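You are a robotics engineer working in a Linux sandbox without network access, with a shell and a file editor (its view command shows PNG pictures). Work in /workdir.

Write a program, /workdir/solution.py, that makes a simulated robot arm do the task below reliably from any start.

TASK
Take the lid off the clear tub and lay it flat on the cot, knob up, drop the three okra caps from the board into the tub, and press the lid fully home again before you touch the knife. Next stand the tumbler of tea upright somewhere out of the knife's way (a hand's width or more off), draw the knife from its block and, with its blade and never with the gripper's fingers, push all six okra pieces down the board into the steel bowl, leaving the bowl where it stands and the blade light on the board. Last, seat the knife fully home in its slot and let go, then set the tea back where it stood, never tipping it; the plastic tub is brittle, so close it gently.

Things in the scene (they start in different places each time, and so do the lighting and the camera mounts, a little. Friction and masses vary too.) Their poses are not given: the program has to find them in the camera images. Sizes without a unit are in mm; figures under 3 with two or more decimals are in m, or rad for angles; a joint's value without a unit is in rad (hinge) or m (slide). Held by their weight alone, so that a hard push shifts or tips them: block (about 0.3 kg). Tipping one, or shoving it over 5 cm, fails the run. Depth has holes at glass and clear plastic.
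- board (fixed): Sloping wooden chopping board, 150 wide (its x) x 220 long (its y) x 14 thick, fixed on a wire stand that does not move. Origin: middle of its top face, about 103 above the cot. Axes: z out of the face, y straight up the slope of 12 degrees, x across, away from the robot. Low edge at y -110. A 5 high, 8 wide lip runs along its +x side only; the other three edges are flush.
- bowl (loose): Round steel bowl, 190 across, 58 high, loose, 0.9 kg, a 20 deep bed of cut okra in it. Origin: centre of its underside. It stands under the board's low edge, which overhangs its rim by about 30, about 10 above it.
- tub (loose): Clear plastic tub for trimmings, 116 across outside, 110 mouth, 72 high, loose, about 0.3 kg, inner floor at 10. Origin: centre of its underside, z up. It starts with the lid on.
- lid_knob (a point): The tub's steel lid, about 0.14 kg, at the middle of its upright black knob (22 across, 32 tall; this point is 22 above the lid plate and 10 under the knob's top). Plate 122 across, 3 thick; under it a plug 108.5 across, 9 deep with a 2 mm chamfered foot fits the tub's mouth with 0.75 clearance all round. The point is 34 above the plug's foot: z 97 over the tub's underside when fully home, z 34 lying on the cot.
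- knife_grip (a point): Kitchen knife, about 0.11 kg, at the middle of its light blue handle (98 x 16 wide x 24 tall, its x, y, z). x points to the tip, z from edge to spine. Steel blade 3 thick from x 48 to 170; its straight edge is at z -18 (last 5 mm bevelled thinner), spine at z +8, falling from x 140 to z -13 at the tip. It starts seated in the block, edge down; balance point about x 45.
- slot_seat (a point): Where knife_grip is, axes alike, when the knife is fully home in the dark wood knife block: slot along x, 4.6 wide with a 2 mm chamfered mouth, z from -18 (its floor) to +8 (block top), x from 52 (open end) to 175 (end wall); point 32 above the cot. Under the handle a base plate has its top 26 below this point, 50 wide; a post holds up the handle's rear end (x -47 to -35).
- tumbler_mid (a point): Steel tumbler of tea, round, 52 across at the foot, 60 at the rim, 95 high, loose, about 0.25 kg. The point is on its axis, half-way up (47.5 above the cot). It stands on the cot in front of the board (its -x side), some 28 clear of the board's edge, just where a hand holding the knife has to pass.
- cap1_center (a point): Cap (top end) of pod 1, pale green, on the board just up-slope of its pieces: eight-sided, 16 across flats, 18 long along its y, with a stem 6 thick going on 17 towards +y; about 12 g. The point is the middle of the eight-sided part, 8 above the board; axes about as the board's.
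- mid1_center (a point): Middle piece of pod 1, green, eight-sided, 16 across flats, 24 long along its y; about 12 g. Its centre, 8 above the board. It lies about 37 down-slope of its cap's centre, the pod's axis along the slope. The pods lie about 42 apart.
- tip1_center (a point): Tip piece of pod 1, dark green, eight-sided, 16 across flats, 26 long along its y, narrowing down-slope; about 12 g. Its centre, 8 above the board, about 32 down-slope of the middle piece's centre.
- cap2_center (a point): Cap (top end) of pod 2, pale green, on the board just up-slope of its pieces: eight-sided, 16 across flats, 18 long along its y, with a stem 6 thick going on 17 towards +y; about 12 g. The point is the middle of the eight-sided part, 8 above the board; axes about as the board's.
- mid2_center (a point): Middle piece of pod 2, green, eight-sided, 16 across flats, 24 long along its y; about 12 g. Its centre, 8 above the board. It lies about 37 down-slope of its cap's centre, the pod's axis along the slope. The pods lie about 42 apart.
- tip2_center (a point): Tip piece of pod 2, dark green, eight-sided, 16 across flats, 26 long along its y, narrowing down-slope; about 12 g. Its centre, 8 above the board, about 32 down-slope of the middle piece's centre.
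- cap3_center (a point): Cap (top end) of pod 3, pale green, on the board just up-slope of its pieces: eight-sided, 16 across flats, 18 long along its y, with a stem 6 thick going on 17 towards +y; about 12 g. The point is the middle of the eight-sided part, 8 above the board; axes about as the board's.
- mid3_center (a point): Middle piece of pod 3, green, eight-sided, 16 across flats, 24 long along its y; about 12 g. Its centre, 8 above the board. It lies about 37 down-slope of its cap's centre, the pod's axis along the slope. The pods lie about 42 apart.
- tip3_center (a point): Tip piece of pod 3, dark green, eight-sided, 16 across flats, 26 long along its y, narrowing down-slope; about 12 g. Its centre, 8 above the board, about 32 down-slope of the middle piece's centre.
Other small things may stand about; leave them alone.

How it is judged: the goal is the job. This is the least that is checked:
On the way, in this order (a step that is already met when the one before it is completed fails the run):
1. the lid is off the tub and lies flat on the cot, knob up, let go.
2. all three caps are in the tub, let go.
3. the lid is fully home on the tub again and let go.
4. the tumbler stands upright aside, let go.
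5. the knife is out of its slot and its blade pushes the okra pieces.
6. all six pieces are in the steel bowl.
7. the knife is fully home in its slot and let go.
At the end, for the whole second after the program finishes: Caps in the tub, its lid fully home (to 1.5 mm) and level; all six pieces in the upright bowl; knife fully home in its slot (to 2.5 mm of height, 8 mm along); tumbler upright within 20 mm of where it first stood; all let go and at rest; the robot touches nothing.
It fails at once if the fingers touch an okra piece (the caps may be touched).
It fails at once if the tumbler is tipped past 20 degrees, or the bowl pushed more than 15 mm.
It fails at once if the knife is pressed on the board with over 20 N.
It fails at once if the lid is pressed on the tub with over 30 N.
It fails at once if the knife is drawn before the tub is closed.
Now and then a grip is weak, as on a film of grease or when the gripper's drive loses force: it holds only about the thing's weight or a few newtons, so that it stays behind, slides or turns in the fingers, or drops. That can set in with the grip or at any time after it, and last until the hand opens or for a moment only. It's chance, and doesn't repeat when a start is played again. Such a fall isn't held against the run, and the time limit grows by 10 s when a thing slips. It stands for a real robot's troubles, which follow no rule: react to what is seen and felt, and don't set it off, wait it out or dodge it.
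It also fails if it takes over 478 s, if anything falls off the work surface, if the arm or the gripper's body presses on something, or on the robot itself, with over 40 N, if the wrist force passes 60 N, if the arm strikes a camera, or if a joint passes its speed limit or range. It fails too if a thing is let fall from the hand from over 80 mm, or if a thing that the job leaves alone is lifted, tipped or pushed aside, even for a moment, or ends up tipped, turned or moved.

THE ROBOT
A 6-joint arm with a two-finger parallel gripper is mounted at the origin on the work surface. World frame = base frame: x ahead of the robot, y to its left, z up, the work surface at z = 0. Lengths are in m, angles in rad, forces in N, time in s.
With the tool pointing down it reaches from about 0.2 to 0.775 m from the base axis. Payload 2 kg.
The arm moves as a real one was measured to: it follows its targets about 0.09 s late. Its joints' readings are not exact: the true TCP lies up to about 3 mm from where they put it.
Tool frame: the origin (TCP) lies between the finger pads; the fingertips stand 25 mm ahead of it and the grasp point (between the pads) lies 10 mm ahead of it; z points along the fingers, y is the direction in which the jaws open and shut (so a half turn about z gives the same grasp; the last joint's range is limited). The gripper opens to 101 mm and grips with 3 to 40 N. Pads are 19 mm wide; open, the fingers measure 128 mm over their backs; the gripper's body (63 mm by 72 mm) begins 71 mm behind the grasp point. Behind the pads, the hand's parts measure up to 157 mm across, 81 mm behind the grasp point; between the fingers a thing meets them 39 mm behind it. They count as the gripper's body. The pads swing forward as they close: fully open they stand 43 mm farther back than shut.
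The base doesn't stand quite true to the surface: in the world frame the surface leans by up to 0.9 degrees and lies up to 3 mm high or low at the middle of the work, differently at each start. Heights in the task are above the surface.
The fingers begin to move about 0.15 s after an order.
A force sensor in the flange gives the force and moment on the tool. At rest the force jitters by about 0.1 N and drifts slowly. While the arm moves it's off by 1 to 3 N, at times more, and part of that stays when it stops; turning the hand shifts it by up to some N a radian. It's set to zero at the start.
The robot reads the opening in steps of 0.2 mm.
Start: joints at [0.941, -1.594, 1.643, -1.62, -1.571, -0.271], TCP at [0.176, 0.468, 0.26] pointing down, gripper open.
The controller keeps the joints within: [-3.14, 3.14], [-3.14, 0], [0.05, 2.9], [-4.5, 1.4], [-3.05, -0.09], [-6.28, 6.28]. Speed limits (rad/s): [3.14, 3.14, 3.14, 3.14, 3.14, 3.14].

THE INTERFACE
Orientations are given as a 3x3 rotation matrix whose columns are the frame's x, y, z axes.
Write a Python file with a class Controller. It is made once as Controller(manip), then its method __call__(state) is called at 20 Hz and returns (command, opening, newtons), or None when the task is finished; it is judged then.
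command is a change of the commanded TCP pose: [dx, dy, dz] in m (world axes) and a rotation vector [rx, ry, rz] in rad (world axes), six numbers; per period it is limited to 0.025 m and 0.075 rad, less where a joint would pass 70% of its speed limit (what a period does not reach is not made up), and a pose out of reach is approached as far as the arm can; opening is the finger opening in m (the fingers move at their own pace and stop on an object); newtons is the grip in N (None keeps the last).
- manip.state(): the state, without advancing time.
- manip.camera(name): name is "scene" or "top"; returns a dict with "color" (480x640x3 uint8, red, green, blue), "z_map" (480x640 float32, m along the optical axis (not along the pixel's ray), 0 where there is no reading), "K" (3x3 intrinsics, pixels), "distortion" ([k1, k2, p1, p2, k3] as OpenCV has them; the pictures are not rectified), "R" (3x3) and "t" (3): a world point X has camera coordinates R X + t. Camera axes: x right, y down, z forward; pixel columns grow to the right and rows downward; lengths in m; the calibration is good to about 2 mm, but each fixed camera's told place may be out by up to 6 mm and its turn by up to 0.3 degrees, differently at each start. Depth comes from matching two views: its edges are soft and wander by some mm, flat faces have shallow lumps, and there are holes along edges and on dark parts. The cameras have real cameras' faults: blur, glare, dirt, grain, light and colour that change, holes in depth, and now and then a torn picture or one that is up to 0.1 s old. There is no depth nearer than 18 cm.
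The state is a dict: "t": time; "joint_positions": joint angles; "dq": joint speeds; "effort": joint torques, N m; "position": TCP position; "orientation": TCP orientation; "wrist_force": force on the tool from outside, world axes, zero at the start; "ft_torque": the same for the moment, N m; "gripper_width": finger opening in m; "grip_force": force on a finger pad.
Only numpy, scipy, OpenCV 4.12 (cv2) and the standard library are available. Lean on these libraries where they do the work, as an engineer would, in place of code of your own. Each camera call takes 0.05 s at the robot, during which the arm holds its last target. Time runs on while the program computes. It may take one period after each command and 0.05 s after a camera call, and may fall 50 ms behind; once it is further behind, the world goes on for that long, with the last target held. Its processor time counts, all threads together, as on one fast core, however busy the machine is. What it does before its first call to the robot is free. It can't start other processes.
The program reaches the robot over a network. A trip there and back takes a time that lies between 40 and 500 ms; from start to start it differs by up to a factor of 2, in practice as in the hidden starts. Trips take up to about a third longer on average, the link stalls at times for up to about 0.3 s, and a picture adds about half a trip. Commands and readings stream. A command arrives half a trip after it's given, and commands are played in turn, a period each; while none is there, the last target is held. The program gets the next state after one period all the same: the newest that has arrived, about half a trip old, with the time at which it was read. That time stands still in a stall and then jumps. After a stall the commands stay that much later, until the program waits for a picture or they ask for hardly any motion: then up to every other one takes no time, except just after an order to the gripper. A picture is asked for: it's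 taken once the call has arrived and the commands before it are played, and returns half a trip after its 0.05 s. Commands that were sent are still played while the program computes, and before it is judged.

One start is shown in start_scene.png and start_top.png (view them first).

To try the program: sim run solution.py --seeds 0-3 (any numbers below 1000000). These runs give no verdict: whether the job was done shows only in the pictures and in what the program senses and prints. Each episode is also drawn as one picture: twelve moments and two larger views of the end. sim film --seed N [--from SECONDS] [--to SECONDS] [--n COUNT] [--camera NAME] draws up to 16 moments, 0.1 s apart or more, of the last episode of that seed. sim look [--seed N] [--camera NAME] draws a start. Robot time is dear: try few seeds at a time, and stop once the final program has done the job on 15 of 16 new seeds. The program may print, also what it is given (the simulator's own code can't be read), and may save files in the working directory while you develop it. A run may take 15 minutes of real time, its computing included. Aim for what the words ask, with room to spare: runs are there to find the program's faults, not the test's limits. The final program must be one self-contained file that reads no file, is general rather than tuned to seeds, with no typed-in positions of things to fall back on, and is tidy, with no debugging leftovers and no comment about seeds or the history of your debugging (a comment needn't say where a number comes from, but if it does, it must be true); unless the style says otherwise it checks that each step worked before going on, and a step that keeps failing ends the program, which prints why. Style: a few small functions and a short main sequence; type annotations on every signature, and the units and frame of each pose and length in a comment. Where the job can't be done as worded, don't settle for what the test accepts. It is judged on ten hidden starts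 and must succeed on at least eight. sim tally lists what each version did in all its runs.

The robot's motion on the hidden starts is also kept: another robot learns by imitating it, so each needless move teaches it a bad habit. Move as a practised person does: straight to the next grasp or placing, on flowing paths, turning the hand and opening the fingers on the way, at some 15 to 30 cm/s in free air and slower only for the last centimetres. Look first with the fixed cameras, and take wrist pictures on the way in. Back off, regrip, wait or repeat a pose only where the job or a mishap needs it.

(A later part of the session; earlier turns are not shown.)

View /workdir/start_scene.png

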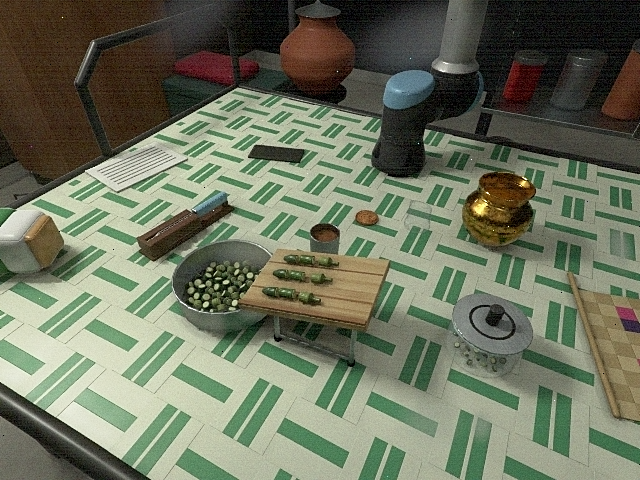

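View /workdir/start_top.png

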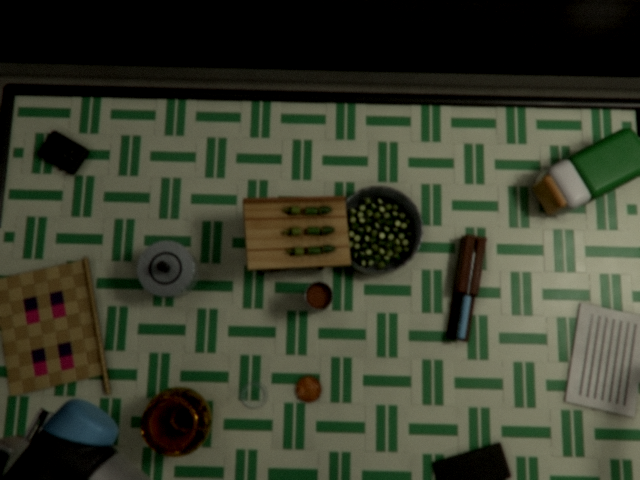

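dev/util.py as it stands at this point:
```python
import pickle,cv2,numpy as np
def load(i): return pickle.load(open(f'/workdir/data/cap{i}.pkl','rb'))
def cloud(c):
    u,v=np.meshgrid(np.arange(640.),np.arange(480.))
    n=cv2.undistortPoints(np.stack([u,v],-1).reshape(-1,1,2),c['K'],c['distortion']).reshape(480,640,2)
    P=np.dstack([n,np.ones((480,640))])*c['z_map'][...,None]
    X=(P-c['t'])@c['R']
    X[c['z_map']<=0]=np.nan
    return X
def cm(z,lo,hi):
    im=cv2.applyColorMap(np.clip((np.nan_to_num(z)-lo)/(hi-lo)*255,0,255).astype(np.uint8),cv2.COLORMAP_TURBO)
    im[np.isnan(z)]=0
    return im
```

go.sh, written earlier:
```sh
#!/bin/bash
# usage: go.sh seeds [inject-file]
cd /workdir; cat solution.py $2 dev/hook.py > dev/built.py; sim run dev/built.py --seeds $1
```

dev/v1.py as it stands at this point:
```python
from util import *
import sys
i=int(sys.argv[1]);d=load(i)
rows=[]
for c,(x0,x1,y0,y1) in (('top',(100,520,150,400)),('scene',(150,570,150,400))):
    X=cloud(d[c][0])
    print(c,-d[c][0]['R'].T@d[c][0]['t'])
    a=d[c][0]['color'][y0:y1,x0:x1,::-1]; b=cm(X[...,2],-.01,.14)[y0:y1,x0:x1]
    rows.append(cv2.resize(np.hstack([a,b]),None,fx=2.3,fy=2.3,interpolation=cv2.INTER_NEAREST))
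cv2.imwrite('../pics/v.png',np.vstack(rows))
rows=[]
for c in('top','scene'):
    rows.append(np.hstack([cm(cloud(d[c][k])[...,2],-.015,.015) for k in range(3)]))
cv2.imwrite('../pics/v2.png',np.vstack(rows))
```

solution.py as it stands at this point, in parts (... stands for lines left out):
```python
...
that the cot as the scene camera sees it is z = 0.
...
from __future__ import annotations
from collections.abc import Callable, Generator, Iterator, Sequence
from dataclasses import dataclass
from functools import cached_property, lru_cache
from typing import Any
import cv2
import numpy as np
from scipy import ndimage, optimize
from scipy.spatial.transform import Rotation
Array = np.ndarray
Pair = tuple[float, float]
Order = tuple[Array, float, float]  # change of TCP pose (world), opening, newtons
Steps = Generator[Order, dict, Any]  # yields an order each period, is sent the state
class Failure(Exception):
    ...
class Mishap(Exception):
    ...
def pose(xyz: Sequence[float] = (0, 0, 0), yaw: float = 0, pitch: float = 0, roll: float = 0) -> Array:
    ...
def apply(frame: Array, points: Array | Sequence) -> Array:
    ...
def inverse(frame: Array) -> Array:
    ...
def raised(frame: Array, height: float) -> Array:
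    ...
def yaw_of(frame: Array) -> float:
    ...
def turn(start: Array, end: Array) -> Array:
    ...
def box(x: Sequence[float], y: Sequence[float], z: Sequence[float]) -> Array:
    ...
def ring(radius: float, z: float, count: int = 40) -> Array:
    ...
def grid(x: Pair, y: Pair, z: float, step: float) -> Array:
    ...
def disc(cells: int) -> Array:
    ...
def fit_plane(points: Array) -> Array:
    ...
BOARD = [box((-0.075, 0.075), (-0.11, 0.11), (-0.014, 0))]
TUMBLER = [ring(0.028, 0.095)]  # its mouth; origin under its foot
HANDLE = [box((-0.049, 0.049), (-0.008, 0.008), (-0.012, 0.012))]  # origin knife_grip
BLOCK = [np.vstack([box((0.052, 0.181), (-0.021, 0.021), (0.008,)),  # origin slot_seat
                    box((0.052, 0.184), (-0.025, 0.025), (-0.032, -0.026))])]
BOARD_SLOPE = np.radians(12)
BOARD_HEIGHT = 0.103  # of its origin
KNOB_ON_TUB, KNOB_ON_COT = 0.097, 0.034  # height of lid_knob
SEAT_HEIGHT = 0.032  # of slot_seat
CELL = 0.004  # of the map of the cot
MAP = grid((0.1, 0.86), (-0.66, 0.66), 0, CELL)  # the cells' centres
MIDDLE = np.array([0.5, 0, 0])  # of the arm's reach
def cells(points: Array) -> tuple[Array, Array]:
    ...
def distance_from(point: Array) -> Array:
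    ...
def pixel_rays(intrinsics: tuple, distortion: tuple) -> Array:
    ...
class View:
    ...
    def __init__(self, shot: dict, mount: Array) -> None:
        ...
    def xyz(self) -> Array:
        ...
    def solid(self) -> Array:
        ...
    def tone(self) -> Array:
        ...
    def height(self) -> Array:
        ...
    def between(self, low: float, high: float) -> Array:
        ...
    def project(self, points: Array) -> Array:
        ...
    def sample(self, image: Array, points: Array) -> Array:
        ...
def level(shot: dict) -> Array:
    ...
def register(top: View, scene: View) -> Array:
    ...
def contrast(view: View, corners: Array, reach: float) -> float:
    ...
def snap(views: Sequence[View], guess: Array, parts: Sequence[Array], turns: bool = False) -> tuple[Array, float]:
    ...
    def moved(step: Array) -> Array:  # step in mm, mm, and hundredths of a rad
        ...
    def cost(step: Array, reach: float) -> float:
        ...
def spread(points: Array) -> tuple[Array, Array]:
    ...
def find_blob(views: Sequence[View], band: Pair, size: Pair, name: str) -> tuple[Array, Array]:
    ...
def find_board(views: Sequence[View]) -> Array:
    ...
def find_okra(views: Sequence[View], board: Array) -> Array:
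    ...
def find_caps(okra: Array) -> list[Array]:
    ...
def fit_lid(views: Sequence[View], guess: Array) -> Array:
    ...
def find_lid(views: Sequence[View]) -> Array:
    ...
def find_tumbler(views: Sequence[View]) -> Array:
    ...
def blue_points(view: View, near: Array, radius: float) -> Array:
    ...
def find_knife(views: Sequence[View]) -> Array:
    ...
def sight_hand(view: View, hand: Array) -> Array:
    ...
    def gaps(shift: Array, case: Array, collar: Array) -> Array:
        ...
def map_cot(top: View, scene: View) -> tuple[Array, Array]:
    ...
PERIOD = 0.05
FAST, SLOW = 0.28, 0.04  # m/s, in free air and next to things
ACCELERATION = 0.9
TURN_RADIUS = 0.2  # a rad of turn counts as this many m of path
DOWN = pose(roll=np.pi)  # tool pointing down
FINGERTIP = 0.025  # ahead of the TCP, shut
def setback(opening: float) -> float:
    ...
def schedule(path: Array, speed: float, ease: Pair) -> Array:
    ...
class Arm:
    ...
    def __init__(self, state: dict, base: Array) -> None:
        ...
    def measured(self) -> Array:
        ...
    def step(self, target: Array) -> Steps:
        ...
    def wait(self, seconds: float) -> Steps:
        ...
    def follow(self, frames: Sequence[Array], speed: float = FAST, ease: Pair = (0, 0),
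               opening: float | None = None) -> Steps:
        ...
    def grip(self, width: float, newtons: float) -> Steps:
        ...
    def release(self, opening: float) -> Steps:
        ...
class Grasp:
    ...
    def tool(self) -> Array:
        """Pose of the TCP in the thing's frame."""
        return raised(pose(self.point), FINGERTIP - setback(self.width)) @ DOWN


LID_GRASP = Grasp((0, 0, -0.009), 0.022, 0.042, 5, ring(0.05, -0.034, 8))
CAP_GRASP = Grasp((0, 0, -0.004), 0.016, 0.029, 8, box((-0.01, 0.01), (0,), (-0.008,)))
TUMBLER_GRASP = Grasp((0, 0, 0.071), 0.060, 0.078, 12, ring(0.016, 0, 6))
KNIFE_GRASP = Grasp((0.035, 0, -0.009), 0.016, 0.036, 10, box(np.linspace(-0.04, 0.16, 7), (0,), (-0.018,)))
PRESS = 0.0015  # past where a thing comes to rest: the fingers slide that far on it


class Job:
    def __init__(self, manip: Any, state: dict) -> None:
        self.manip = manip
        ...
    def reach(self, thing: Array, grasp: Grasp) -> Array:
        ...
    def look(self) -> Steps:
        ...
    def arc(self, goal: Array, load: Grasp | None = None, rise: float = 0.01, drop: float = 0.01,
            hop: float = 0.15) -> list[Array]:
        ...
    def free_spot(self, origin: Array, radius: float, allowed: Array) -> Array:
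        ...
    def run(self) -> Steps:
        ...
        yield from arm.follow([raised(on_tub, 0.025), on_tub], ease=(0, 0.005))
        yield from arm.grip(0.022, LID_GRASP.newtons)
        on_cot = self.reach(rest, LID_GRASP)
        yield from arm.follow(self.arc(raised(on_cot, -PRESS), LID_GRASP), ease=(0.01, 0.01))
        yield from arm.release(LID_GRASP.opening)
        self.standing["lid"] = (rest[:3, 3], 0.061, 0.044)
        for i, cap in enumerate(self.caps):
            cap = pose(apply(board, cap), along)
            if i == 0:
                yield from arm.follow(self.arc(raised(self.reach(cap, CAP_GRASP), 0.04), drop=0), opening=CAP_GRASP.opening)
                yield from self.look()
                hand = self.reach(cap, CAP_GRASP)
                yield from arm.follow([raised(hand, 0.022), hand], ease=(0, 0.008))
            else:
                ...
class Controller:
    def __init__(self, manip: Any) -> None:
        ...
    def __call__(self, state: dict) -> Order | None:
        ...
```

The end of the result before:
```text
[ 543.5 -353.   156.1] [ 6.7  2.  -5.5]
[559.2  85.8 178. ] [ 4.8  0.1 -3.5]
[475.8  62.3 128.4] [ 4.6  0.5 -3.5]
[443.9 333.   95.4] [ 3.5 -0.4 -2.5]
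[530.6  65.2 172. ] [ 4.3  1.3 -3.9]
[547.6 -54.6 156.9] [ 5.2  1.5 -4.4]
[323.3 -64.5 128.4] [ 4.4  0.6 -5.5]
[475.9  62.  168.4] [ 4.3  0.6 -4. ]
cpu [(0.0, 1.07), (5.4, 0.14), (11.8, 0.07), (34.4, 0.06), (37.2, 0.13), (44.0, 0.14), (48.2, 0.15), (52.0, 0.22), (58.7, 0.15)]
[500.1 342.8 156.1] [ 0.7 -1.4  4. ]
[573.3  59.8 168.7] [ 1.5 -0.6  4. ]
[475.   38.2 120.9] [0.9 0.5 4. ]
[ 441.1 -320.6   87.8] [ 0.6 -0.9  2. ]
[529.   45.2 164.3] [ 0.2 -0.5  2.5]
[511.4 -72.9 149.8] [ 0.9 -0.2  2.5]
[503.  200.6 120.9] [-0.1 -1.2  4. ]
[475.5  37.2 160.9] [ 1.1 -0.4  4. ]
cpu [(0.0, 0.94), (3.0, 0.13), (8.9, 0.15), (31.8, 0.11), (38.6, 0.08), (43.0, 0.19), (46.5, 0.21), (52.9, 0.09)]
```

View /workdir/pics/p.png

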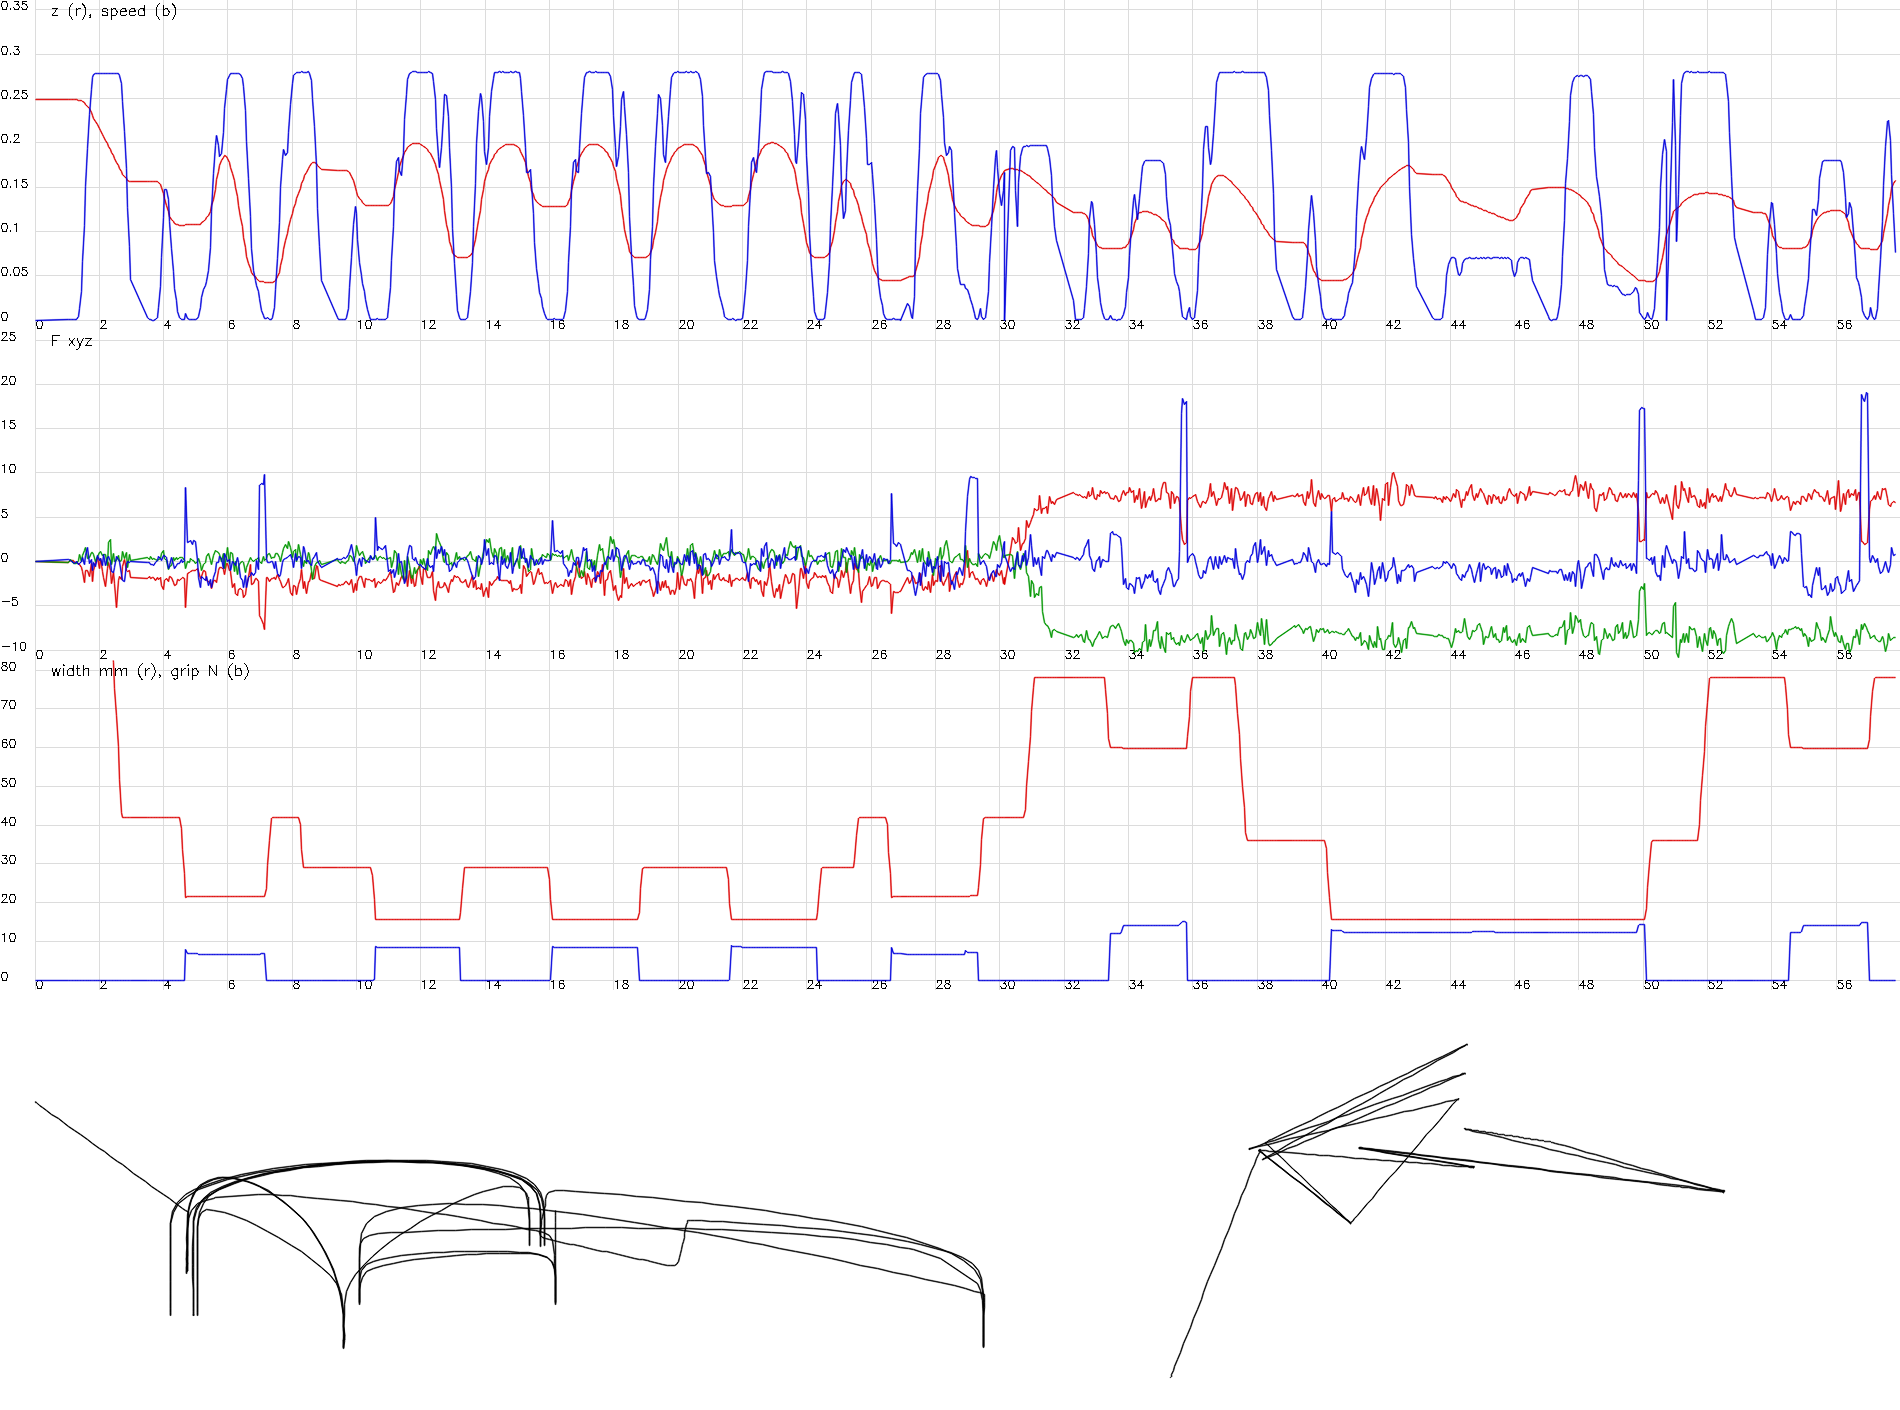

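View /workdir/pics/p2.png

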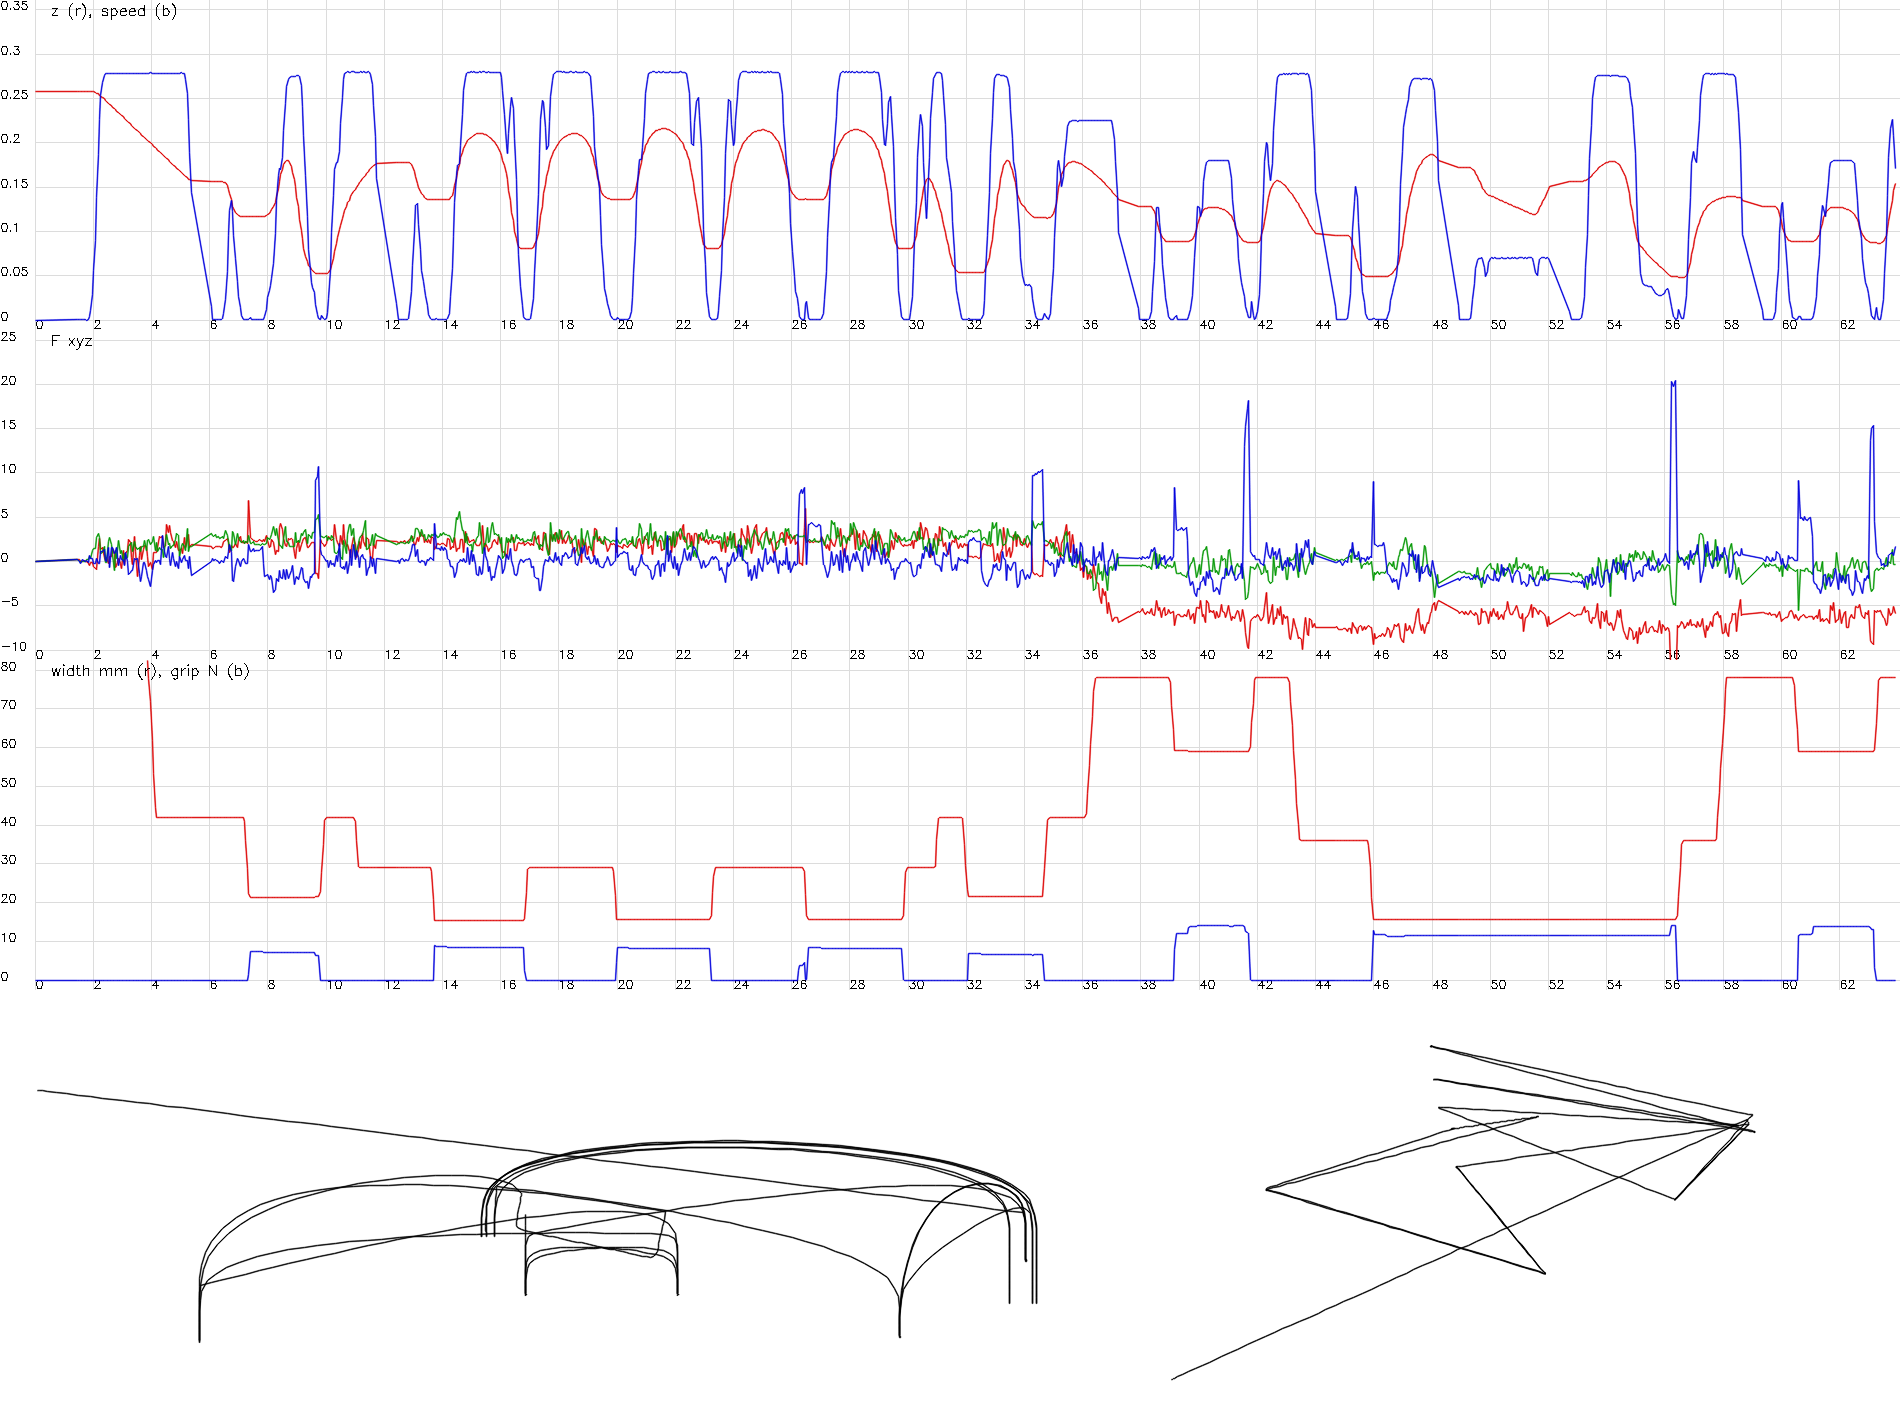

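```bash
cd /workdir; python3 - <<'E'
s=open('solution.py').read()
s=s.replace("cap = pose(apply(board, cap), along)","cap = board @ pose(cap + (0, 0, 0.003 * (cap[0] > 0.03)), np.pi / 2)")
s=s.replace("0.060, 0.078, 12","0.060, 0.078, 8").replace("0.016, 0.036, 10","0.016, 0.036, 8")
open('solution.py','w').write(s)
E
(time dev/go.sh 2-9) > data/out1.txt 2>&1 &
cd dev; cat > shots.py <<'E'
import sys;sys.path.insert(0,'/workdir')
from solution import *
from util import cm
import pickle
def load(n): return pickle.load(open(f'/workdir/data/run_{n}.pkl','rb'))
def view(d,i): s=d['shots'][i];return View(s['shot'],d['job']['mounts'][s['name']])
def crop(v,p,h=70,s=3.4,im=None):
    u,w=v.project(np.array(p)).astype(int);im=v.shot['color'][...,::-1] if im is None else im
    return cv2.resize(np.pad(im,((2*h,2*h),(2*h,2*h),(0,0)))[w+h:w+3*h,u+h:u+3*h],None,fx=s,fy=s,interpolation=cv2.INTER_CUBIC)
if __name__=='__main__':
    rows=[]
    for n in sys.argv[1:]:
        d=load(n);r=[];q=[]
        for i,p in((3,d['job']['lid'][:3,3]-(0,0,.05)),(6,None),(7,None),(8,d['job']['knife'][:3,3]+(.06,0,0))):
            v=view(d,i);p=d['shots'][i]['hand'][:3,3]+(.04,0,-.02) if p is None else p
            r.append(crop(v,p));q.append(crop(v,p,im=cm(v.xyz[...,2],0,.2)))
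        rows+=[np.hstack(r),np.hstack(q)]
    cv2.imwrite('../pics/v.png',np.vstack(rows))
E
python3 shots.py 3009 4705
```

View /workdir/pics/v.png

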